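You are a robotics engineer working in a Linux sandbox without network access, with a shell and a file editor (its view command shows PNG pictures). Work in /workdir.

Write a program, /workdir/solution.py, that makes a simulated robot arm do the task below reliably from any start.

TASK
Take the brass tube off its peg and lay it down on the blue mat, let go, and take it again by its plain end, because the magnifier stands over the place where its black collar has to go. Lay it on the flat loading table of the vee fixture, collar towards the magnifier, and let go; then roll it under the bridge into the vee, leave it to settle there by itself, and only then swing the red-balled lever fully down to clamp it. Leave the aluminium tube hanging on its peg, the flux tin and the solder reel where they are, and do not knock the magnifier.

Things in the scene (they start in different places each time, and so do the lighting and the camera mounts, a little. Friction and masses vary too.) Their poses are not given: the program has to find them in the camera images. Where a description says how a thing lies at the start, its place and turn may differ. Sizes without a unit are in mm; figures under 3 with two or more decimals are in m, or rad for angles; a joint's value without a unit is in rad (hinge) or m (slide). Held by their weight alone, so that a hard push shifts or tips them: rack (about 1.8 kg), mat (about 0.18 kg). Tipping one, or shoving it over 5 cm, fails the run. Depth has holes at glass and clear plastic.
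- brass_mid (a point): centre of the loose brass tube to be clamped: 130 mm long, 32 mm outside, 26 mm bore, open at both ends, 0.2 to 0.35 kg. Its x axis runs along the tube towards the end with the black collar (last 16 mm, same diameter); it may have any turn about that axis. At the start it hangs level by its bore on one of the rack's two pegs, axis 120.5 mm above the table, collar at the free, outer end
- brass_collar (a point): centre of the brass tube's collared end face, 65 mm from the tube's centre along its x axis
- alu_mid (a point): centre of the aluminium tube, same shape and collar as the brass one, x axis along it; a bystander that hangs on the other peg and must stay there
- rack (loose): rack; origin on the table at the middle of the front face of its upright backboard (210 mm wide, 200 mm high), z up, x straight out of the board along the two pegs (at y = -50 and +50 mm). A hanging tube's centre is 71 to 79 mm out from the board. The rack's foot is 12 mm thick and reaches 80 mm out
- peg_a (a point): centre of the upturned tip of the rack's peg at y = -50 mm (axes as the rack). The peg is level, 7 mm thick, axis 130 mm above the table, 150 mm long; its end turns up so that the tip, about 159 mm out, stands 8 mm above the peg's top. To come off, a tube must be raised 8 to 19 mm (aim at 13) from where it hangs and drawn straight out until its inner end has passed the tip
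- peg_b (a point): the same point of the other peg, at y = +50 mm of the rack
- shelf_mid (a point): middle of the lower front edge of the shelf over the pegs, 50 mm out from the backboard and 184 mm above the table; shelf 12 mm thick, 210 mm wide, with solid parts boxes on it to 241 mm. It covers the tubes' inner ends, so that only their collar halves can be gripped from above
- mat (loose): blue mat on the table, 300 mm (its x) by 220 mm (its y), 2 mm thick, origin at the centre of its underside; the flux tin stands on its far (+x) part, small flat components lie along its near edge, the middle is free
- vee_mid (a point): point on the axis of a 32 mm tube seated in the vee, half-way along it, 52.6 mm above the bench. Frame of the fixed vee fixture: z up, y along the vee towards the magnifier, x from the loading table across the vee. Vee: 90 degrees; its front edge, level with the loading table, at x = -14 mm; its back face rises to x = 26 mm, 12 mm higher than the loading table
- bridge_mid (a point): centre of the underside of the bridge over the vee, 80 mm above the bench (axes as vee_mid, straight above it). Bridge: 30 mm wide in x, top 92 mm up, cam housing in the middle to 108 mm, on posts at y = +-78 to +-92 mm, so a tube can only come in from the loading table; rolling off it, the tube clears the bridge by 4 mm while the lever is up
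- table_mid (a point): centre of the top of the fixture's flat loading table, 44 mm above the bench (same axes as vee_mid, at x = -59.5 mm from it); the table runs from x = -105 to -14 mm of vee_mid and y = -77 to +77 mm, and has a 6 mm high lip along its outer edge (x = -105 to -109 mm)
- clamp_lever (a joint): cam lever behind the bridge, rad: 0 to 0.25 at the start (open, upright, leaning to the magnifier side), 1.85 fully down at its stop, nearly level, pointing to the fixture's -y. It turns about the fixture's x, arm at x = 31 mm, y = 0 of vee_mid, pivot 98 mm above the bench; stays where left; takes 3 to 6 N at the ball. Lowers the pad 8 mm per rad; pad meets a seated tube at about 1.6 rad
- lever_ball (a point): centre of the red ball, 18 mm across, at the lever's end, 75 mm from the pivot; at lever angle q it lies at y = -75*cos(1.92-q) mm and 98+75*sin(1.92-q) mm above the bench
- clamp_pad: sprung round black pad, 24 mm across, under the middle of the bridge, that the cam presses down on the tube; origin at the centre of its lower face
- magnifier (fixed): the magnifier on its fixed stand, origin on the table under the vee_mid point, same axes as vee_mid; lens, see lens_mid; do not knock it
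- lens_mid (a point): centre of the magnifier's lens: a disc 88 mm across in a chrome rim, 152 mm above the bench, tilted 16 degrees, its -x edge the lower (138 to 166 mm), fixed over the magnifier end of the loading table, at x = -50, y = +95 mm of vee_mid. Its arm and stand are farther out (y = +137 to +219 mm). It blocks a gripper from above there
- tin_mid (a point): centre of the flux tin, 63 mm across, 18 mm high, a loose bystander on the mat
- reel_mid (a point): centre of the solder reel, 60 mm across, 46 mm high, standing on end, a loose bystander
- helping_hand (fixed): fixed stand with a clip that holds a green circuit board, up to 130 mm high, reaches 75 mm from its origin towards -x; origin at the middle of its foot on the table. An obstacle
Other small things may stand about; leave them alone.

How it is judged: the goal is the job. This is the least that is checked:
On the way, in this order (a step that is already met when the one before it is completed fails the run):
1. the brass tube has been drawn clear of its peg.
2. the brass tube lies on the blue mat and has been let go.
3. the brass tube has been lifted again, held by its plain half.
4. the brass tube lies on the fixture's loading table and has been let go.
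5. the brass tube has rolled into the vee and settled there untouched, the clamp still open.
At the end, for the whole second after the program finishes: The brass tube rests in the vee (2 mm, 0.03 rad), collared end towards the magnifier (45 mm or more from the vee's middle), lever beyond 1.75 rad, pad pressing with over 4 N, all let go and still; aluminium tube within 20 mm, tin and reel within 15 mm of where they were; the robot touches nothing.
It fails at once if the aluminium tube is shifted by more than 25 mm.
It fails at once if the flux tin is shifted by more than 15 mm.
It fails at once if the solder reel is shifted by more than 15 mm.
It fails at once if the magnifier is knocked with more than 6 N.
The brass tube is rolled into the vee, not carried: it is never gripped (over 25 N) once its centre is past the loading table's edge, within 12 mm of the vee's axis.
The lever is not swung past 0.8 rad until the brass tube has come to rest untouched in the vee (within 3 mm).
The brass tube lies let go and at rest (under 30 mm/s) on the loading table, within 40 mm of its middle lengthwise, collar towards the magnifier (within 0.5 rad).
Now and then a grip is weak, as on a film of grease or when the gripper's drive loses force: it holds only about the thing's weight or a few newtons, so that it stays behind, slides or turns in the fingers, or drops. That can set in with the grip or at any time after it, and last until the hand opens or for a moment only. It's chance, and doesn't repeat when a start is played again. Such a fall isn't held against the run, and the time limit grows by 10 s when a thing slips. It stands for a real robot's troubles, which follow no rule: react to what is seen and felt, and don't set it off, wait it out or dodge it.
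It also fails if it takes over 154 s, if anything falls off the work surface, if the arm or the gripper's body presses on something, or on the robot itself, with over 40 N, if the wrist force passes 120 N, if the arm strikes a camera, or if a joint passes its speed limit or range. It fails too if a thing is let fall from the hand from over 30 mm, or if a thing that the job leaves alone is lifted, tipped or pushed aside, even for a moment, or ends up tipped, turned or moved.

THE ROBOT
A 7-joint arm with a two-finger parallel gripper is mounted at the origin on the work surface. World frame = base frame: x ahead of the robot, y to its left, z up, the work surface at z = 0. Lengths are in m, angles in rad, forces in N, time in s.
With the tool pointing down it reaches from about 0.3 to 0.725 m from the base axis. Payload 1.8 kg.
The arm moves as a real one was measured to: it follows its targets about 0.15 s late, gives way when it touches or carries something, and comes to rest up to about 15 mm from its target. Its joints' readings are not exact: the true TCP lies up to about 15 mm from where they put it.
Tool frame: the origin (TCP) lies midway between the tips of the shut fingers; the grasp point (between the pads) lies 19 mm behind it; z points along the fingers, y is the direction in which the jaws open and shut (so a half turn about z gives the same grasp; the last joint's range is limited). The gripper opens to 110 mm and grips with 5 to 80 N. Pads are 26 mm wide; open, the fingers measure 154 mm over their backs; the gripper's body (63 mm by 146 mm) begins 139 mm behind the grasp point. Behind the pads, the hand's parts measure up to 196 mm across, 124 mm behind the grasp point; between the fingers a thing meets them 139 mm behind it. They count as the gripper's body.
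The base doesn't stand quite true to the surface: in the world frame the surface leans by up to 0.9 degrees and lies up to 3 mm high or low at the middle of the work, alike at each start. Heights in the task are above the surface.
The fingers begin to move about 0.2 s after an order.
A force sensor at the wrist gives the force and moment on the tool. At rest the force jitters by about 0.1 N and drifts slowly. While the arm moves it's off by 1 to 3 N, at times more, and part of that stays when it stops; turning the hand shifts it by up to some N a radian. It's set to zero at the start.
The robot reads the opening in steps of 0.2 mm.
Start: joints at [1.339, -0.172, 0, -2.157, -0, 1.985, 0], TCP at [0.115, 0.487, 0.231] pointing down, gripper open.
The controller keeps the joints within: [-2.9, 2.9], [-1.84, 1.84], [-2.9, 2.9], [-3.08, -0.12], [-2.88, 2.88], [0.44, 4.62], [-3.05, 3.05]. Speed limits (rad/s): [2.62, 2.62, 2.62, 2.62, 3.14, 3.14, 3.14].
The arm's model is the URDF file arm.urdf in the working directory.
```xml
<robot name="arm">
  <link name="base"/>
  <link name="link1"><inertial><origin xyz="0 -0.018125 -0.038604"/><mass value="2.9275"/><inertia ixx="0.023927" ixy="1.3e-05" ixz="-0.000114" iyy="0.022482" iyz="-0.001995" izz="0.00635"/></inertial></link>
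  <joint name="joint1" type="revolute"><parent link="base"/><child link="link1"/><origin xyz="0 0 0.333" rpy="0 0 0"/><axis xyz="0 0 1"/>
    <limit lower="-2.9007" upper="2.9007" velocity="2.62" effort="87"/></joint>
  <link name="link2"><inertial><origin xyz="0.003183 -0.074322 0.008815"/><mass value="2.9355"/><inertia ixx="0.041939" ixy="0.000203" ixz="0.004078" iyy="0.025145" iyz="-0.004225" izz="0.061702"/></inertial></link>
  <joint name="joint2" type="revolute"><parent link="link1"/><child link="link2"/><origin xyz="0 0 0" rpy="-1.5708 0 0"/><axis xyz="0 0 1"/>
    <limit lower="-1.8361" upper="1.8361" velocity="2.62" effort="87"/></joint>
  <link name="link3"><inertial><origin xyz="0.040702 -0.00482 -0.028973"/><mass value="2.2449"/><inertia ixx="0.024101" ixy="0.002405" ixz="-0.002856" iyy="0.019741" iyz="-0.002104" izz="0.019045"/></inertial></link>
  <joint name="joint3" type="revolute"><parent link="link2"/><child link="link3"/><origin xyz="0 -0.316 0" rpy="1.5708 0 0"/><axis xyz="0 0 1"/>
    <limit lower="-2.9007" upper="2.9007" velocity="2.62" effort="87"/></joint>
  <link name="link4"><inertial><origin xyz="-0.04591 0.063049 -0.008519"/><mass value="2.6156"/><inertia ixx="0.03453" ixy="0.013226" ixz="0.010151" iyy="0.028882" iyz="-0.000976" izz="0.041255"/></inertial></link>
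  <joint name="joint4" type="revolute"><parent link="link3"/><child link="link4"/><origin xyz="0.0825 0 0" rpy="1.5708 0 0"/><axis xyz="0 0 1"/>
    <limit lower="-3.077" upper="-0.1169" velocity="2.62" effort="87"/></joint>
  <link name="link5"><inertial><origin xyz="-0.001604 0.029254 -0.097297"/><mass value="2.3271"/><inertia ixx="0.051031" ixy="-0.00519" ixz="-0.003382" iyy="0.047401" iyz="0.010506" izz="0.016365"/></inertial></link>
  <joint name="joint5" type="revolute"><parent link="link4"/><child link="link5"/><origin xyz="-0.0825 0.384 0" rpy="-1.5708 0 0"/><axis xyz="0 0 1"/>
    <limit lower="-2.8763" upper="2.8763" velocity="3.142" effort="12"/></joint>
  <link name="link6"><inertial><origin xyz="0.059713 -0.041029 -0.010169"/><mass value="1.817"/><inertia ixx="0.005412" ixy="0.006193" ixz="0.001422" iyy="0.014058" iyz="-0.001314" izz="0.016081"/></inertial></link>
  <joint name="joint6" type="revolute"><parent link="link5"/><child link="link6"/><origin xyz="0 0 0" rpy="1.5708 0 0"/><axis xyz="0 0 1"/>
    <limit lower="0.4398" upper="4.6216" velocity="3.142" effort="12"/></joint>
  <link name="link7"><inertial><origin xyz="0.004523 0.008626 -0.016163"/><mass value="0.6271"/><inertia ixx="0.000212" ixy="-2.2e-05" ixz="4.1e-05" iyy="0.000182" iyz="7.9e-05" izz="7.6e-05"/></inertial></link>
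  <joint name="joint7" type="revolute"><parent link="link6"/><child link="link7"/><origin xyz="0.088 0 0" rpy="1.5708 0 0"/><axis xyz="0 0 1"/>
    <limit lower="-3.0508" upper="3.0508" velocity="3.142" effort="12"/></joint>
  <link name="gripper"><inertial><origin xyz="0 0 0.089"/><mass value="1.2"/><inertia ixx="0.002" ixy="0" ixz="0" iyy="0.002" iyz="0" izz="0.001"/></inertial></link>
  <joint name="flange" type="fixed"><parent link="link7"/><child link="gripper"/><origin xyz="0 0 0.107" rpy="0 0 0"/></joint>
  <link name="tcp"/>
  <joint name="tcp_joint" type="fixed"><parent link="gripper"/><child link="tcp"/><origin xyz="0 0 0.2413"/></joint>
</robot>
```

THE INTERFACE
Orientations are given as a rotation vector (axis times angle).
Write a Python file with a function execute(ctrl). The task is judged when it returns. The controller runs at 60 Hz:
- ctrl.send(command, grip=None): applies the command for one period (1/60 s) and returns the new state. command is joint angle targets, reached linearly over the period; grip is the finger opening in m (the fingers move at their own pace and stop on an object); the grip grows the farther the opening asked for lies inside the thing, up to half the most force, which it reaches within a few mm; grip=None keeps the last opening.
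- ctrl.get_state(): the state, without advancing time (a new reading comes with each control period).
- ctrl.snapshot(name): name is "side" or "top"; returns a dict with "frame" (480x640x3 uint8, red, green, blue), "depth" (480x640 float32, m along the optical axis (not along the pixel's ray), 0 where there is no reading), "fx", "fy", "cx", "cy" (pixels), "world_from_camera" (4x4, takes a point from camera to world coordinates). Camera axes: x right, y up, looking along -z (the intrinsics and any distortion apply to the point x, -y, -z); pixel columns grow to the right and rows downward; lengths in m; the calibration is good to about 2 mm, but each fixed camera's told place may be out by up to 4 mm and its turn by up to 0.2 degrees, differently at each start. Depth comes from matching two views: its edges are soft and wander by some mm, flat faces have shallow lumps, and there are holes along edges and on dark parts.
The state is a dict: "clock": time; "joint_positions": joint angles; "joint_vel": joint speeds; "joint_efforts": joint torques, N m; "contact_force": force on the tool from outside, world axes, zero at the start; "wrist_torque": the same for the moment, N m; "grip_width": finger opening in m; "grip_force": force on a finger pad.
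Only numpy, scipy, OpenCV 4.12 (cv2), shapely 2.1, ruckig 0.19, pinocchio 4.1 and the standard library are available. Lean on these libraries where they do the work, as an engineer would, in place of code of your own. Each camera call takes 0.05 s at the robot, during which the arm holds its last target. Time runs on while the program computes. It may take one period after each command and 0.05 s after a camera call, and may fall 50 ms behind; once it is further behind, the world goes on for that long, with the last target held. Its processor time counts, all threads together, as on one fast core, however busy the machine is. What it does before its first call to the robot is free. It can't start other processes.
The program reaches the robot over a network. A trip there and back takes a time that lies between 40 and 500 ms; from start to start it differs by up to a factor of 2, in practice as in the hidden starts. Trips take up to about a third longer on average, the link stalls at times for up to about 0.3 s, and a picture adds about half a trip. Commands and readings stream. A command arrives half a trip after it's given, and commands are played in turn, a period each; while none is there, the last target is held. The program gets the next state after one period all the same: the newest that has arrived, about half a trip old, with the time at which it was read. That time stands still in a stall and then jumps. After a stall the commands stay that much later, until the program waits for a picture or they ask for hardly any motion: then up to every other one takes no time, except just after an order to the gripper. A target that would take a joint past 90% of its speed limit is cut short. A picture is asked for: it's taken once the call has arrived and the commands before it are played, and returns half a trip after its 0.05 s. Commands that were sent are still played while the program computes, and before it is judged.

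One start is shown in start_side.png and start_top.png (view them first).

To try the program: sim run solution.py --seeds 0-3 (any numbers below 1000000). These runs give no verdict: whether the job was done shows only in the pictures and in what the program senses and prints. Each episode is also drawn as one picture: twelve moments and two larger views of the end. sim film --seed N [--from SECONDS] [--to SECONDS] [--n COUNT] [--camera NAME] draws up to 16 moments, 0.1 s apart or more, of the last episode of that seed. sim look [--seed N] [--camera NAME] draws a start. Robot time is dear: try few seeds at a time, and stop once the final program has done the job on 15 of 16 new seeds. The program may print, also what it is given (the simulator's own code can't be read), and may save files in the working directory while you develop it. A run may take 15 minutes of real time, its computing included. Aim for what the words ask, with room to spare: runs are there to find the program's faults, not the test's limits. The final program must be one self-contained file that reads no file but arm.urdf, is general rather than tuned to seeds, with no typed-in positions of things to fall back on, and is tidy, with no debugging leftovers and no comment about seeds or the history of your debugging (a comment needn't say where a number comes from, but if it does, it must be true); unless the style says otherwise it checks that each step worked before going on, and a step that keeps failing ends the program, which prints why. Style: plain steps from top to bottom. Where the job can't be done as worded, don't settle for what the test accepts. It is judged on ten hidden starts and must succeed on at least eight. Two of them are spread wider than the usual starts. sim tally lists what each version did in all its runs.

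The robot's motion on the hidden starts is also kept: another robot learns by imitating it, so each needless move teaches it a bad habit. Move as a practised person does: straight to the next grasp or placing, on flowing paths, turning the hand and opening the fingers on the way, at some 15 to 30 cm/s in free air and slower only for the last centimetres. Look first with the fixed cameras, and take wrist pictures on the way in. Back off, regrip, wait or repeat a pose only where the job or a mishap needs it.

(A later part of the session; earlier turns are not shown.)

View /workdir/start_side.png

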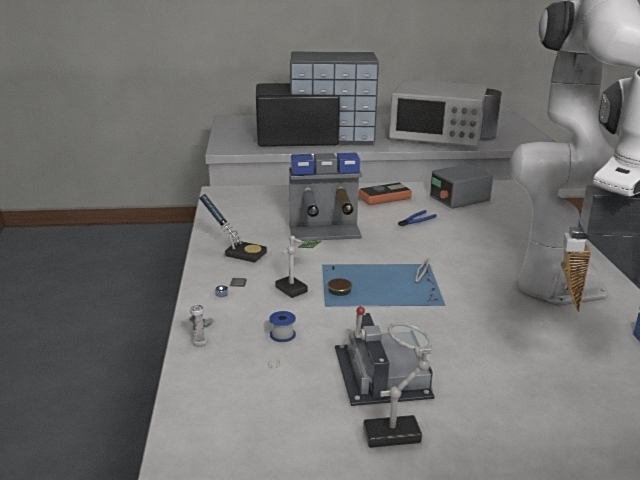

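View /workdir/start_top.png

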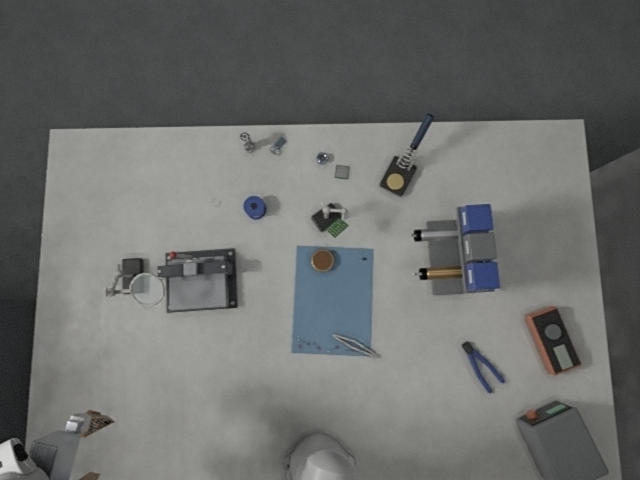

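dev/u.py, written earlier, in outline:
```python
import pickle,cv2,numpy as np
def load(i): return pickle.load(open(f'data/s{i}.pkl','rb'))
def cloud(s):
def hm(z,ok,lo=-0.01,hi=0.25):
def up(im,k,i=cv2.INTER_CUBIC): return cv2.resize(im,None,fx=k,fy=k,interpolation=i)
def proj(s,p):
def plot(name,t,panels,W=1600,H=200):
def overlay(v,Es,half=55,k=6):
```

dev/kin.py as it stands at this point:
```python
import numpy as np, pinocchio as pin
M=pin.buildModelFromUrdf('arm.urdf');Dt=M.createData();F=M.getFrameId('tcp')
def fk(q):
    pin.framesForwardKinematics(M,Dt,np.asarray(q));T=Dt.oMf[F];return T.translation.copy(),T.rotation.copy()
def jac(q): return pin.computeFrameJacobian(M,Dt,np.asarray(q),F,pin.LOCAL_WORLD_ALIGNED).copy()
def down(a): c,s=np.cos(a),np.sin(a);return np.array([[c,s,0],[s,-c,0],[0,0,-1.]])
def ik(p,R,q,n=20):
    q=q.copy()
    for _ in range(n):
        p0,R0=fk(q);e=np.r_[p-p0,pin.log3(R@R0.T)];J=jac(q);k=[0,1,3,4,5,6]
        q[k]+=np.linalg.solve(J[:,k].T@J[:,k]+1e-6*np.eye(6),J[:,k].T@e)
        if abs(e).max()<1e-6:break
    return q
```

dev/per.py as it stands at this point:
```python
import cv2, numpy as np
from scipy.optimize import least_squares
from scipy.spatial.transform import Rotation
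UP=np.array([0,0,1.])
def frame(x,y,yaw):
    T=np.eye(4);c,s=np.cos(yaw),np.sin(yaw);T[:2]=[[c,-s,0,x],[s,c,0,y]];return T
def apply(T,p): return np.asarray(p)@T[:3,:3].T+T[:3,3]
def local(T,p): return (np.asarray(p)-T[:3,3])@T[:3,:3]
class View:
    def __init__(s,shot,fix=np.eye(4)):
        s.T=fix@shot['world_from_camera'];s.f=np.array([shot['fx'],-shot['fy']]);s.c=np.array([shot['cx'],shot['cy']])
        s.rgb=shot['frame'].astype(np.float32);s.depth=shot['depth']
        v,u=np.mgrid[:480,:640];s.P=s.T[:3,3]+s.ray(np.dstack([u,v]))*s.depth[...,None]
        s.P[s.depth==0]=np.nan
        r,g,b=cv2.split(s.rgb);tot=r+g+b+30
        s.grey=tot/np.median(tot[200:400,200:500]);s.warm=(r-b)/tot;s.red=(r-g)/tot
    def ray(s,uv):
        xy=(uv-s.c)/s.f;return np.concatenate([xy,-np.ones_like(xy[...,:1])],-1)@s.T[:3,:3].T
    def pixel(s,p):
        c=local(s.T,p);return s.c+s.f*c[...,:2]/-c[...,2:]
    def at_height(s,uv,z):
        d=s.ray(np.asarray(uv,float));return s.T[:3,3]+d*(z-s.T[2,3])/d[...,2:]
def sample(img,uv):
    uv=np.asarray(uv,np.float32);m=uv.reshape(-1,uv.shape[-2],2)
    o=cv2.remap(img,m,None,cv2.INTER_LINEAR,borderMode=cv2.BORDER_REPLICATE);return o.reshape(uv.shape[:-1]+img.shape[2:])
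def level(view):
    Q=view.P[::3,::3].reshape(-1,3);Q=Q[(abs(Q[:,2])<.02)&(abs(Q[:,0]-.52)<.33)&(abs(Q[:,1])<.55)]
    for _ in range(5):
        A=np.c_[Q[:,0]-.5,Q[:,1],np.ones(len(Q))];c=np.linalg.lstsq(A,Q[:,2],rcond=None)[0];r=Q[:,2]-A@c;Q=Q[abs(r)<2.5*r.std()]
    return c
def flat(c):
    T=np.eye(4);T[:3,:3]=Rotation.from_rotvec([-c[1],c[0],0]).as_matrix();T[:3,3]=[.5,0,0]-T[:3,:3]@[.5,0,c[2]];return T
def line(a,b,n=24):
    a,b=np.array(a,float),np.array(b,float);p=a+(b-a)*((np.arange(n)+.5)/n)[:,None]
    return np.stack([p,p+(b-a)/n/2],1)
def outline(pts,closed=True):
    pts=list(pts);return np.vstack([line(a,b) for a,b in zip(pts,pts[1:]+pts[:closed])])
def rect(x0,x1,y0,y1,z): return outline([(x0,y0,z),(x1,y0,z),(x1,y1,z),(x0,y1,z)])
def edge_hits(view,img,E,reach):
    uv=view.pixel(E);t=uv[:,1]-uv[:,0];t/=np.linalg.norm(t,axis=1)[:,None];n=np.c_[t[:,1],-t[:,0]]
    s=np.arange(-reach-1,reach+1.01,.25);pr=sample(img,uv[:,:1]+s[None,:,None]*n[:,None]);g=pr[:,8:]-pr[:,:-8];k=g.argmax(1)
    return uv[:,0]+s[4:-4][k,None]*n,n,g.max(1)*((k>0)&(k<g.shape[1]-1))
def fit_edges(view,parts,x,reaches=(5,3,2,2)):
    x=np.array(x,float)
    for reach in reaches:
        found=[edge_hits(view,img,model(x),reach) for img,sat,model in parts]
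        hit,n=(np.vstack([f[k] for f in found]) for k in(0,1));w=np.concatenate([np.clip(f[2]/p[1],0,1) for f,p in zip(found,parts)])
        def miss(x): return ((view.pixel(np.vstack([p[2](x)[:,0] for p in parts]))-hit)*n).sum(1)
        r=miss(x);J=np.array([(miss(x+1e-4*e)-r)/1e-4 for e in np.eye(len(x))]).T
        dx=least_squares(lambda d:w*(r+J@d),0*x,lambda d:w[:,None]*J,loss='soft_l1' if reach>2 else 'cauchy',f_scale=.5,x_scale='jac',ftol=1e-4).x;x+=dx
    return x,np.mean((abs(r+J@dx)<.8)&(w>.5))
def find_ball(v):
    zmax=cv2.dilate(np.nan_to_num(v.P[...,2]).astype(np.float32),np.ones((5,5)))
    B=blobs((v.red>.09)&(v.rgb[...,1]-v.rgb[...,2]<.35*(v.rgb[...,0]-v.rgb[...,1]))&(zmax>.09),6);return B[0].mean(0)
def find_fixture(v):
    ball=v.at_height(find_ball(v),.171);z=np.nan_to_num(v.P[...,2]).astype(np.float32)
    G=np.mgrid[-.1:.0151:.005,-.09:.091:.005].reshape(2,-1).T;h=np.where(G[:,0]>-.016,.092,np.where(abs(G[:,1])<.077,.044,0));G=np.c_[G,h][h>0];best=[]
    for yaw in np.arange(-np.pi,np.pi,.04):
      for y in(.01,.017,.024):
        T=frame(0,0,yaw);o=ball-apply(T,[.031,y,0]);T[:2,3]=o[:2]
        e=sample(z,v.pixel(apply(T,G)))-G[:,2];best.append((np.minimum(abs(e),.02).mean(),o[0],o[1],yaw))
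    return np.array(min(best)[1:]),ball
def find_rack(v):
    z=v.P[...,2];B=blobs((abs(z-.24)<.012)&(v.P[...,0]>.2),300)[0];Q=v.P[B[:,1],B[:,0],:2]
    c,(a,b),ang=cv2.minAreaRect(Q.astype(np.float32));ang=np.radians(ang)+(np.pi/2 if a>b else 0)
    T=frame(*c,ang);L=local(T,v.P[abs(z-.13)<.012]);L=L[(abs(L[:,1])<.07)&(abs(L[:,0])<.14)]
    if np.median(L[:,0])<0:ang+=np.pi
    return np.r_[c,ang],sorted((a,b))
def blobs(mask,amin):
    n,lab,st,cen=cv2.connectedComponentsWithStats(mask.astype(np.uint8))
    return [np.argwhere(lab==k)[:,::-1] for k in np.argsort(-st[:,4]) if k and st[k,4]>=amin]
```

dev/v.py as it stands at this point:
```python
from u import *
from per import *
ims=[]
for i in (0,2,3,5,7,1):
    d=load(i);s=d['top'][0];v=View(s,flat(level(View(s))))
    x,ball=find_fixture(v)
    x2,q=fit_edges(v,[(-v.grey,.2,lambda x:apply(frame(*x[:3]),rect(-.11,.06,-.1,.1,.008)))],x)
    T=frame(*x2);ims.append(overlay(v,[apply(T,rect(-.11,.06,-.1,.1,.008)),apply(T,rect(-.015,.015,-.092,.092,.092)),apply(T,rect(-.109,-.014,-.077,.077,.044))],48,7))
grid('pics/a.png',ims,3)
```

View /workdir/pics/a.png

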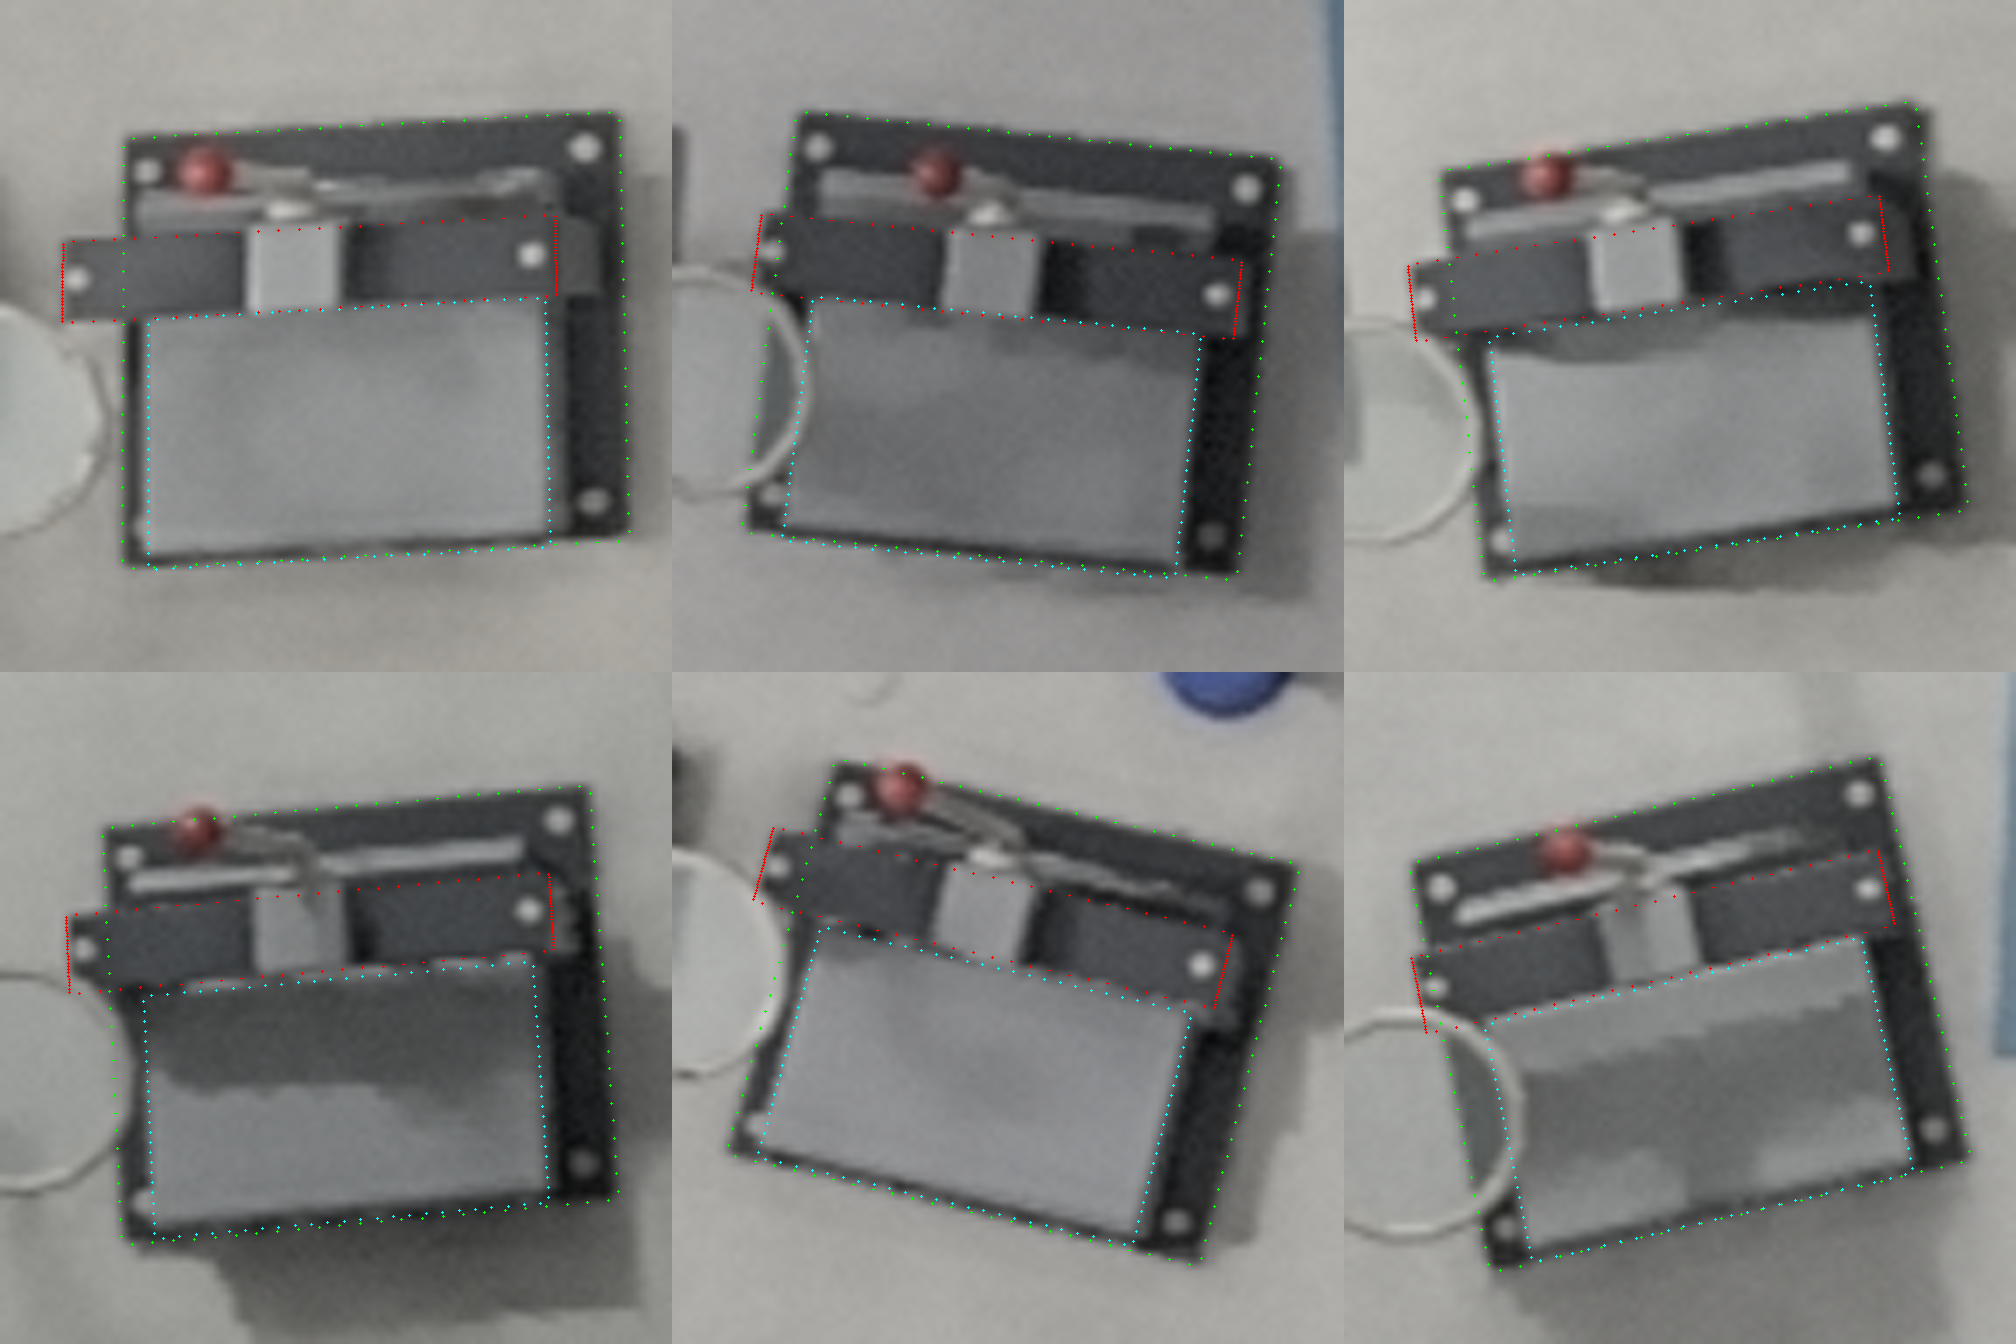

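```bash
cd /workdir; python - <<'E'
s=open('dev/per.py').read()
s=s.replace("B=blobs((abs(z-.24)<.012)&(v.P[...,0]>.2),300)[0];Q=v.P[B[:,1],B[:,0],:2]","m=(abs(z-.24)<.012)&(v.P[...,0]>.2);B=blobs(cv2.dilate(m.astype(np.uint8),np.ones((7,7))),300)[0];B=B[m[B[:,1],B[:,0]]];Q=v.P[B[:,1],B[:,0],:2]")
s+='''
def unit(a): return a/np.linalg.norm(a)
def tube_parts(v,pose,s0=-.06):
    def axes(x):
        c,a=pose(x);b=unit(np.cross(v.T[:3,3]-c,a));return c,a,b,np.cross(a,b)
    def flanks(x,lo,hi,n):
        c,a,b,_=axes(x);return np.vstack([line(c+lo*a-.016*b,c+hi*a-.016*b,n),line(c+hi*a+.016*b,c+lo*a+.016*b,n)])
    def seam(x):
        c,a,b,u=axes(x);t=np.linspace(.9,-.9,10)[:,None]+[0,-.02];return c+.049*a+.016*(np.sin(t)[...,None]*b+np.cos(t)[...,None]*u)
    return [(v.warm,.05,lambda x:flanks(x,s0,.044,16)),(-v.grey,.2,lambda x:flanks(x,.052,.062,4)),(-v.grey,.2,lambda x:seam(x)[:,::-1])]
def heading(a): return np.array([np.cos(a),np.sin(a),0])
def find_mat(v):
    m=(v.warm<-.05)&(v.red<-.03)&(abs(v.P[...,2])<.012);B=blobs(m,1000)[0]
    c,(a,b),ang=cv2.minAreaRect(v.at_height(B,.002)[:,:2].astype(np.float32));ang=np.radians(ang)+(np.pi/2 if a<b else 0)
    return np.r_[c,(ang+np.pi/2)%np.pi-np.pi/2]
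def finger_edges(v,T,w,prof=(.002,.034,.040,.083,.120)):
    eye=local(T,v.T[:3,3]);out=[];t0,t1,t2,l1,l2=prof
    for k in(1,-1):
        pts=np.array([(0,-l2),(0,0),(t0,0),(t1,-l1),(t2,-l2),(t2-.026,-l2)]);pts=np.c_[np.zeros(6),k*(pts[:,0]+w/2),pts[:,1]]
        for i,n,(f0,f1) in((0,14,(.1,.95)),(2,20,(.08,.9)),(3,4,(.3,.9)),(4,8,(.15,.9))):
            a,b=pts[i],pts[i+1];d=b-a;nrm=k*np.array([0,-d[2],d[1]]);near=np.sign(eye[0])
            if i==0 and w<.015:continue
            x=np.array([.013*near*(-1 if nrm@(eye-a)>0 and i!=4 else 1),0,0]);e=line(a+f0*d+x,a+f1*d+x,n)
            out.append(e[:,::-1] if k*near>0 else e)
    return apply(T,np.vstack(out))
'''
open('dev/per.py','w').write(s)
E
cat > dev/v.py <<'E'
from u import *
from per import *
from kin import fk
ims=[]
for i in range(8):
    d=load(i);s=d['top'][0];v=View(s,flat(level(View(s))));s=d['side'][0];w=View(s,flat(level(View(s))))
    x,ab=find_rack(v);T=frame(*x)
    sc=[sample(v.warm,v.pixel(apply(T,line((.06,y,.13),(.11,y,.13))[:,0]))).mean() for y in(-.05,.05)];y=(-.05,.05)[np.argmax(sc)]
    c=apply(T,[.06,y,0]);pose=lambda x:(np.r_[x[:2],.1205],heading(x[2]));parts=tube_parts(v,pose,-.025)
    x2,q=fit_edges(v,parts,np.r_[c[:2],x[2]])
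    x3,q3=fit_edges(v,[(-v.warm,.05,lambda p:apply(frame(x[0],x[1],p[0]),np.vstack([line((p[1],.095,.241),(p[1],.045,.241)),line((p[1],-.045,.241),(p[1],-.095,.241))])))],[x[2],-.032])
    print(i,np.round(sc,2),x,np.round(ab,3),'tube',local(T,np.r_[x2[:2],0])[:2],x2[2],round(q,2),'box',x3,q3)
    ims.append(overlay(v,[p[2](x2) for p in parts],35,7))
    xm=find_mat(v);mm=lambda x:apply(frame(*x),rect(-.15,.15,-.11,.11,.002));xm,qa=fit_edges(v,[(-v.warm,.04,mm)],xm);xs,qb=fit_edges(w,[(-w.warm,.04,mm)],xm)
    xf,_=find_fixture(v);ff=lambda x:apply(frame(*x),rect(-.11,.06,-.1,.1,.008));xf,_=fit_edges(v,[(-v.grey,.2,ff)],xf)
    ff=lambda x:apply(frame(*x),np.vstack([line((.06,-.1,.008),(.06,.1,.008)),line((.06,.1,0),(-.11,.1,0))]));xg,qc=fit_edges(w,[(-w.grey,.2,ff)],xf)
    print('     mat',xm,(xs-xm)*1e3,round(qa,2),round(qb,2),'fix',(xg-xf)*1e3,round(qc,2))
grid('pics/a.png',ims,4)
ims=[]
for f in('p0','p1','p2','i'):
  shots=pickle.load(open(f'data/{f}.pkl','rb'))[1]
  for k,sh in enumerate(shots):
    if k in(0,3):continue
    v=View(sh['side']);p,R=fk(sh['state']['joint_positions']);wd=sh['state']['grip_width']
    def TT(x):
        T=np.eye(4);T[:3,:3]=R;T[:3,3]=p+[x[0],0,x[1]];return T
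    x,q=fit_edges(v,[(v.warm,.05,lambda x:finger_edges(v,TT(x),wd))],[-.005,-.01])
    L=local(TT(x),v.P);m=(abs(L[...,1])<.055)&(abs(L[...,2]+.19)<.018)&(abs(L[...,0]-.0315)<.03)
    x2,q2=fit_edges(v,[(v.warm,.05,lambda x:finger_edges(v,TT(x),wd,(x[2],x[3],x[4],.083,.12)))],np.r_[x,.002,.034,.04],(2,2))
    print(f,k,p,x*1e3,round(q,2),'dy',round(1e3*(np.median(L[m][:,0])-.0315),1),m.sum(),x2*1e3,round(q2,2))
    if f in('p0','p1'):ims.append(overlay(v,[finger_edges(v,TT(x),wd)],50,5))
grid('pics/b.png',ims,4)
E
python dev/v.py
```

View /workdir/pics/a.png

View /workdir/pics/b.png

```text
0 [-0.    0.13] [ 0.4408 -0.3401  1.383 ] [0.063 0.195] tube [0.0561 0.049 ] 1.385736992356665 0.7 box [ 1.3767 -0.0294] 1.0
     mat [ 0.4355 -0.1308  0.0722] [-3.8614  8.7416  0.1658] 0.88 0.94 fix [-2.5805  2.632  -0.007 ] 0.96
1 [-0.    0.16] [ 0.5448 -0.4426  1.7198] [0.068 0.199] tube [0.0551 0.051 ] 1.760347048938998 0.74 box [ 1.7508 -0.0259] 1.0
     mat [ 0.5686 -0.1283 -0.0732] [ 0.6829 -1.1808 10.3751] 0.96 0.76 fix [ 5.9168 -8.0092 -7.9893] 0.94
2 [-0.    0.13] [ 0.4777 -0.4132  1.4294] [0.062 0.194] tube [0.0533 0.0473] 1.4199778627531638 0.56 box [ 1.4117 -0.0295] 1.0
     mat [ 0.5664 -0.0793  0.0922] [2.489  8.7944 5.5659] 0.93 0.69 fix [4.3328 3.3736 7.0363] 0.98
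3 [-0.    0.13] [ 0.5402 -0.3489  1.591 ] [0.065 0.194] tube [0.0572 0.053 ] 1.563433643110497 0.56 box [ 1.6034 -0.0287] 1.0
     mat [ 0.463  -0.1503 -0.043 ] [-1.5791  8.4905  8.3102] 0.83 0.91 fix [1.7349 3.8223 0.4192] 0.94
4 [-0.    0.14] [ 0.4805 -0.4195  1.3838] [0.064 0.195] tube [0.0571 0.0499] 1.414913114435841 0.54 box [ 1.4022 -0.0296] 1.0
     mat [0.4994 0.068  0.0904] [4.184  1.9061 7.6222] 0.93 0.96 fix [ 4.6487 -1.0335  4.4937] 0.96
5 [ 0.15 -0.  ] [ 0.482  -0.4376  1.4909] [0.063 0.196] tube [ 0.0786 -0.0496] 1.4698820708015683 0.42 box [ 1.4794 -0.0275] 1.0
     mat [ 0.5418 -0.1369 -0.0256] [ 2.2262 -1.2296  5.9946] 0.93 0.97 fix [ 1.9808 -4.4885  2.5266] 0.96
6 [ 0.11 -0.  ] [ 0.574  -0.3481  1.5039] [0.066 0.198] tube [ 0.0605 -0.0507] 1.5373093122258183 0.62 box [ 1.5212 -0.0299] 1.0
     mat [ 0.4326 -0.0957 -0.0879] [ 0.9681 12.1009 -5.0325] 0.94 0.76 fix [ 3.865   5.0248 -7.7226] 0.92
7 [-0.    0.11] [ 0.5671 -0.333   1.4725] [0.064 0.198] tube [0.0581 0.0488] 1.4478205017407257 0.56 box [ 1.4635 -0.0296] 1.0
     mat [ 0.4602 -0.0997  0.0995] [4.5234 8.1238 2.8942] 0.9 0.83 fix [2.8849 3.6558 0.4317] 0.96
p0 1 [0.4217 0.2535 0.2658] [ -8.5195 -13.4871] 0.43 dy -2.1 1074 [ -8.2346 -14.7548  -2.2428  33.1979  41.7205] 0.63
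p0 2 [ 0.4809 -0.1689  0.2757] [ -3.803  -16.7796] 0.52 dy -0.1 580 [ -4.0384 -15.8711   4.3295  30.6249  51.6496] 0.63
p0 4 [0.4941 0.0492 0.1978] [-11.8472 -17.3068] 0.47 dy -0.9 712 [ -9.5106 -17.5561  -1.4339  31.5503  38.457 ] 0.73
p0 5 [0.2943 0.046  0.0995] [ -7.5859 -11.8887] 0.64 dy -1.5 615 [ -7.6779 -11.5358   2.1702  34.2566  42.9503] 0.63
p1 1 [0.4217 0.2535 0.2659] [ -5.9409 -11.9855] 0.52 dy -4.3 1020 [ -6.2875 -13.0888   0.1305  34.8517  36.4416] 0.57
p1 2 [ 0.4809 -0.1689  0.2757] [ -4.6601 -14.4622] 0.43 dy -4.7 629 [ -5.1151 -14.8493  -0.4062  34.0672  37.4551] 0.58
p1 4 [0.494  0.0491 0.1978] [ -9.6294 -15.054 ] 0.48 dy -2.4 725 [ -9.1757 -16.1384  -1.6749  33.3322  36.4158] 0.62
p1 5 [0.2944 0.0459 0.0996] [-8.294  -7.2277] 0.53 dy -4.5 669 [-8.6361 -9.7654 -0.1476 34.3402 28.5764] 0.63
p2 1 [0.4217 0.2535 0.2658] [ -1.0672 -13.3777] 0.45 dy -1.7 1046 [ -0.9835 -14.7092   2.7151  29.4391  45.3702] 0.58
p2 2 [ 0.4809 -0.1689  0.2757] [  6.2194 -20.7829] 0.53 dy -0.0 584 [  6.5943 -18.867    4.3648  36.1831  48.4056] 0.54
p2 4 [0.4941 0.0492 0.1978] [ -4.1346 -18.9306] 0.5 dy -2.1 727 [ -5.0425 -19.0378   1.683   35.7604  38.1872] 0.56
p2 5 [0.2943 0.0459 0.0995] [  0.4685 -17.2668] 0.51 dy -1.1 610 [ -0.517  -18.3645  -1.9596  34.4977  38.5988] 0.53
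i 1 [0.4516 0.303  0.2961] [-8.1887 -8.7371] 0.39 dy -4.0 1152 [-7.9842 -9.3981  0.9701 30.041  45.7095] 0.55
i 2 [ 0.6199 -0.2534  0.3166] [  3.7108 -12.8362] 0.55 dy -1.2 551 [  3.2729 -11.7924   5.8685  35.9619  38.2922] 0.87
```

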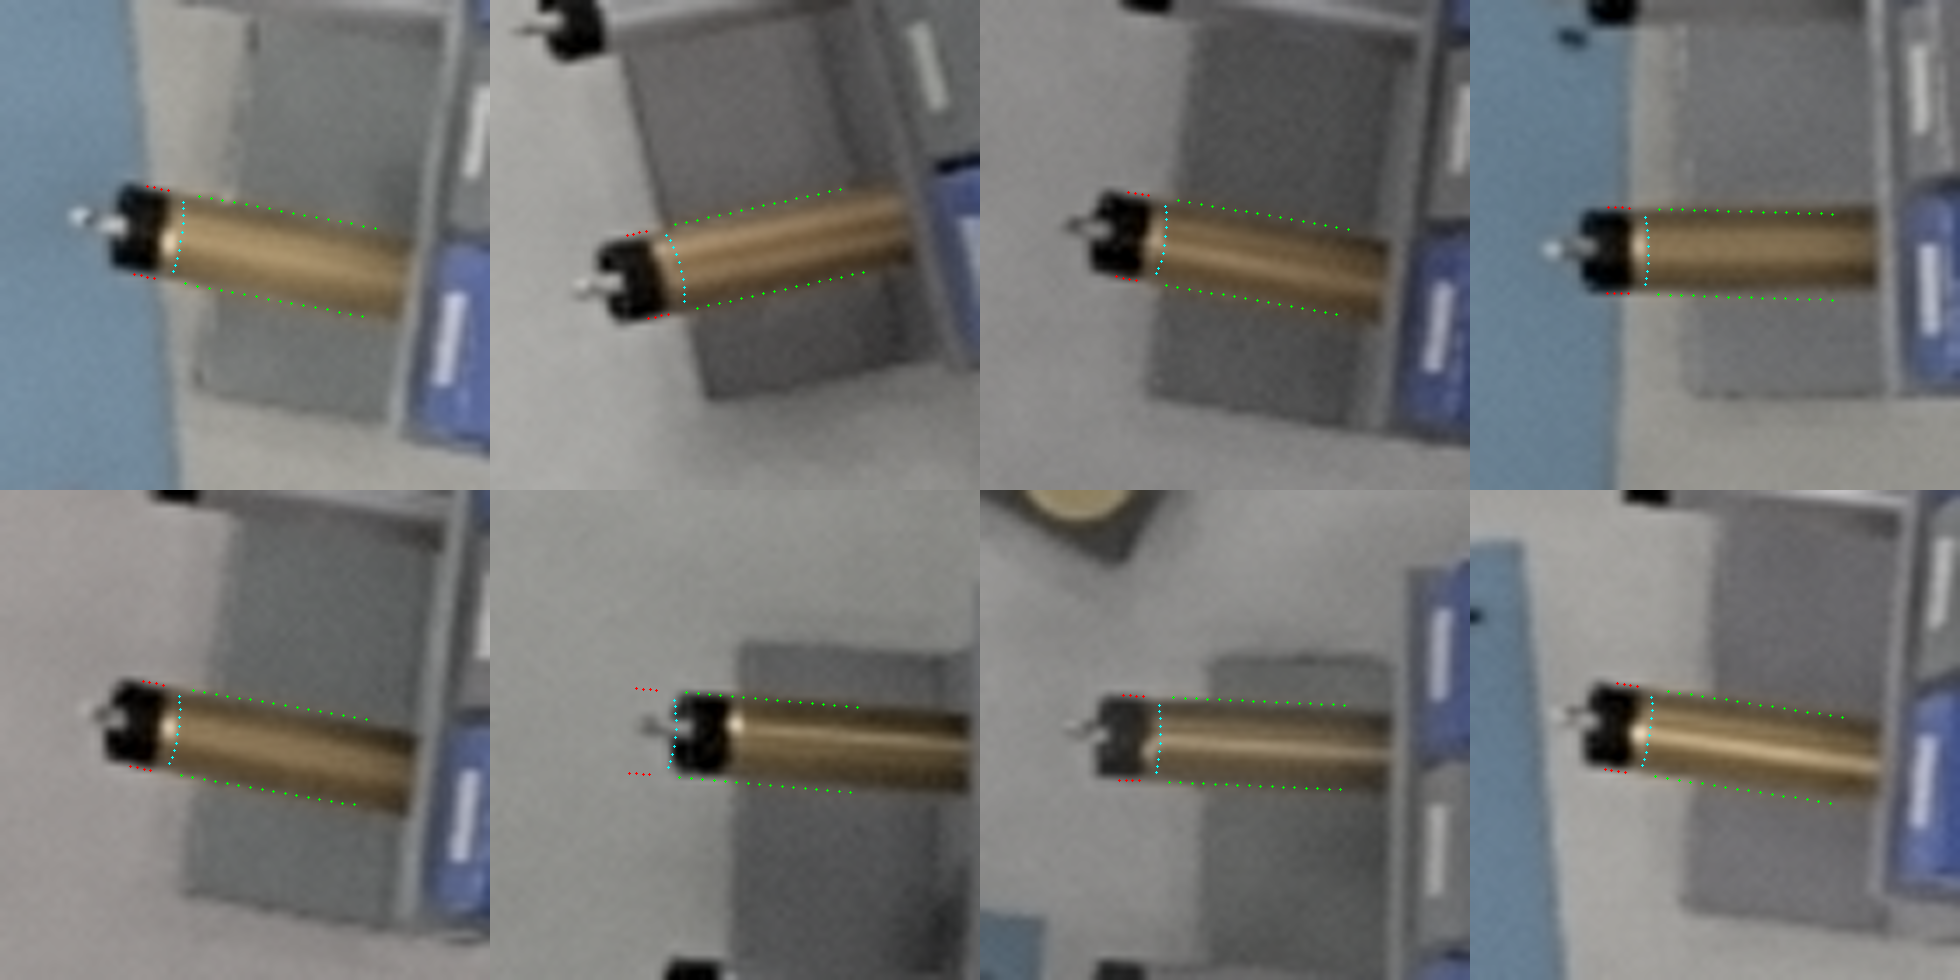

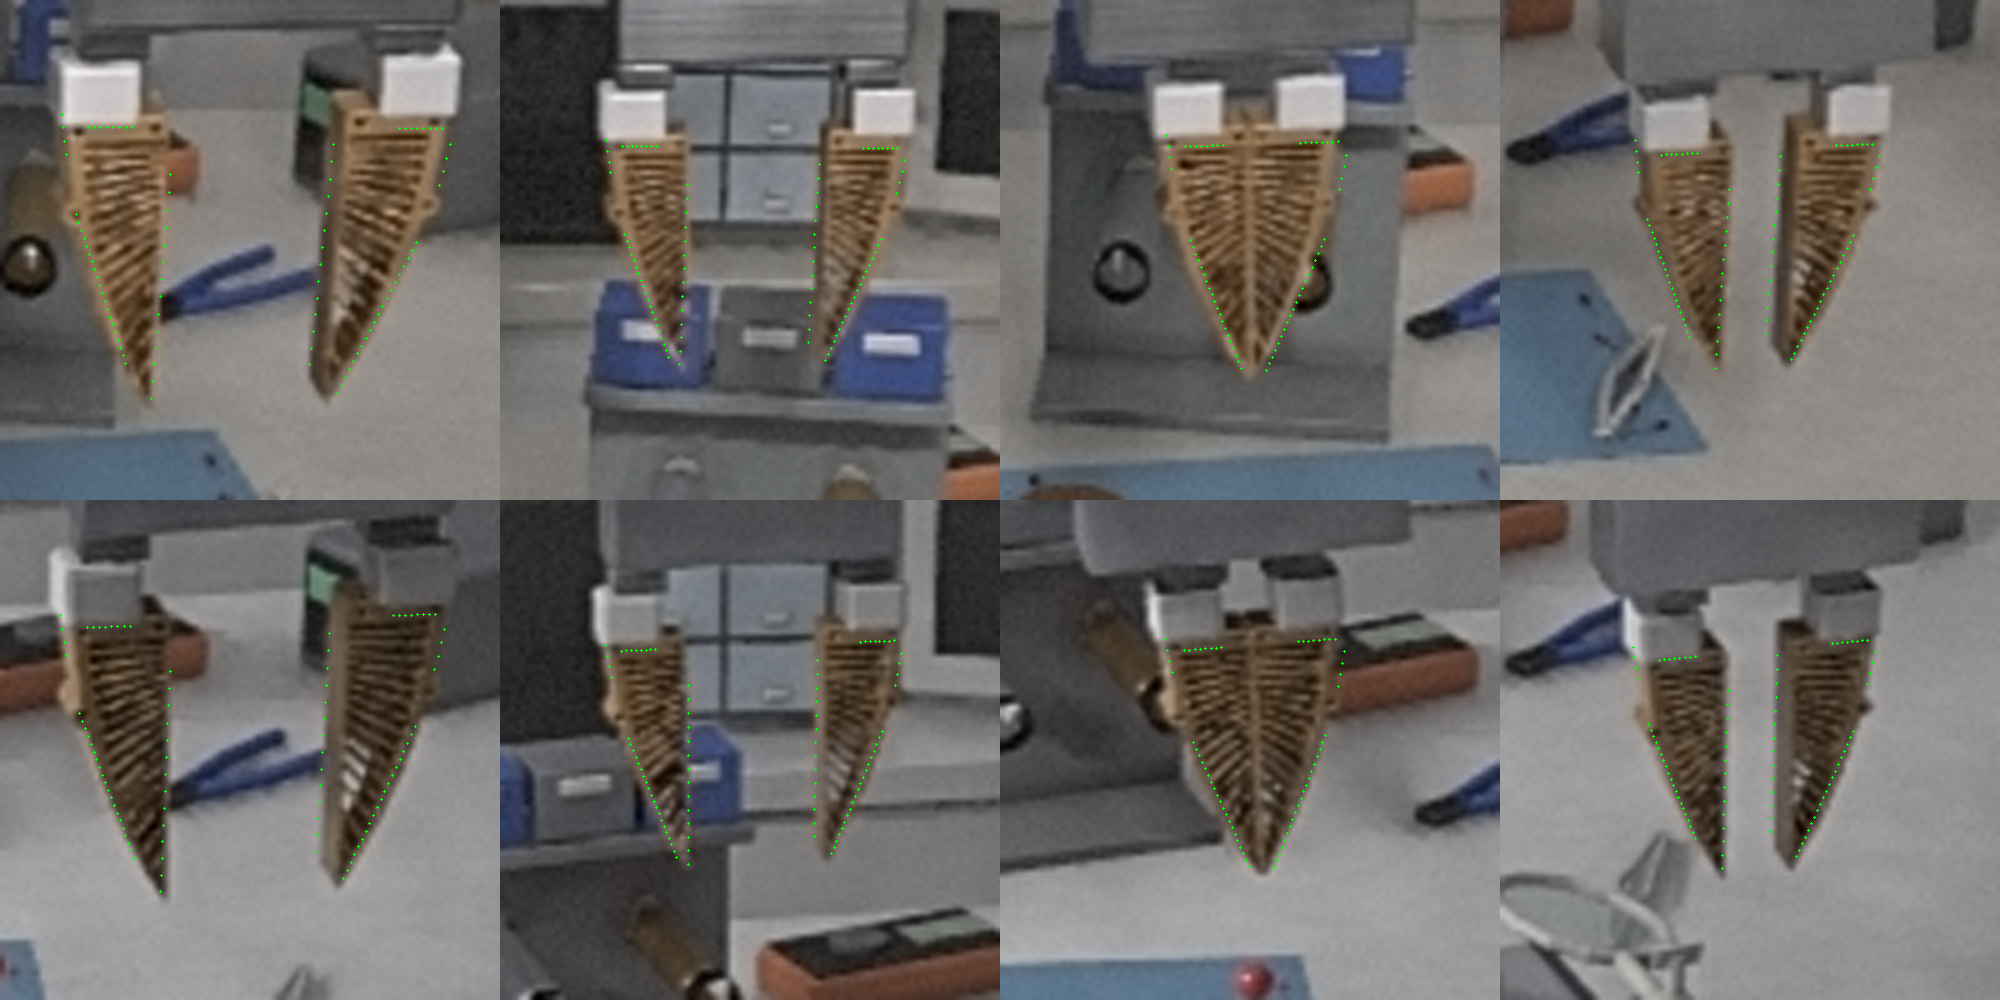

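```bash
cd /workdir; sed -i 's/lambda x:seam(x)\[:,::-1\]/seam/' dev/per.py; cat > dev/v.py <<'E'
from u import *
from per import *
from kin import fk
for n in('top','side'):
  o=[]
  for i in range(8):
    d=load(i);s=d['top'][0];v=View(s,flat(level(View(s))));s=d[n][0];w=View(s,flat(level(View(s))))
    xm=find_mat(v);mm=lambda x:apply(frame(*x),rect(-.15,.15,-.11,.11,.002));xm,qa=fit_edges(v,[(-v.warm,.04,mm)],xm)
    m2=lambda x:apply(frame(*xm),rect(-.15+x[0],.15+x[1],-.11+x[2],.11+x[3],.002))
    o.append([fit_edges(w,[(im,sat,m2)],np.zeros(4))[0]*1e3 for im,sat in((-w.warm,.04),(w.rgb[...,2]-w.rgb[...,0],15),(-w.rgb[...,0],20),(-w.grey,.08))])
  print(n,'\n',np.mean(o,0),'\n',np.std(o,0))
ims=[]
for f in('p0','p1'):
  shots=pickle.load(open(f'data/{f}.pkl','rb'))[1]
  for k in(1,2):
    sh=shots[k];v=View(sh['side']);p,R=fk(sh['state']['joint_positions']);c=v.pixel(p-.07*R[:,2]).astype(int);sl=np.s_[c[1]-50:c[1]+50,c[0]-50:c[0]+50]
    ims+=[up(hm(a[sl],v.depth[sl]>-1,lo,hi),4,0) for a,lo,hi in((v.warm,-.1,.25),(v.rgb[...,0]-v.rgb[...,2],-40,100),(v.grey,0,1.8),(v.P[...,1]-p[1],-.05,.05))]
grid('pics/b.png',ims,4)
E
python dev/v.py 2>&1 | grep -v -i warn
```

View /workdir/pics/b.png

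```text
  im=cv2.applyColorMap(np.clip((z-lo)/(hi-lo)*255,0,255).astype(np.uint8),cv2.COLORMAP_TURBO);im[~ok]=0;return im
top 
 [[ 0.575  -0.8668  1.2514 -1.0894]
 [ 0.04    0.0244  0.9654  0.2092]
 [-0.9623  0.4238 -0.1064 -0.1007]
 [-1.0025  0.4093 -0.1856 -0.1164]] 
 [[0.1748 0.4556 0.3575 0.2667]
 [0.3281 0.3755 0.5677 0.2941]
 [0.319  0.6271 0.3304 0.5032]
 [0.3174 0.6085 0.3224 0.5558]]
side 
 [[2.8108 0.7447 6.5382 4.5658]
 [1.7768 1.4288 5.0438 5.0259]
 [0.8179 1.5673 4.7479 7.5659]
 [0.8304 1.6177 4.7524 7.8316]] 
 [[2.7739 2.8495 5.136  4.0938]
 [2.5015 2.7417 5.2349 4.7607]
 [2.7846 2.859  5.0088 4.3545]
 [2.7795 2.8436 4.9304 4.388 ]]
```

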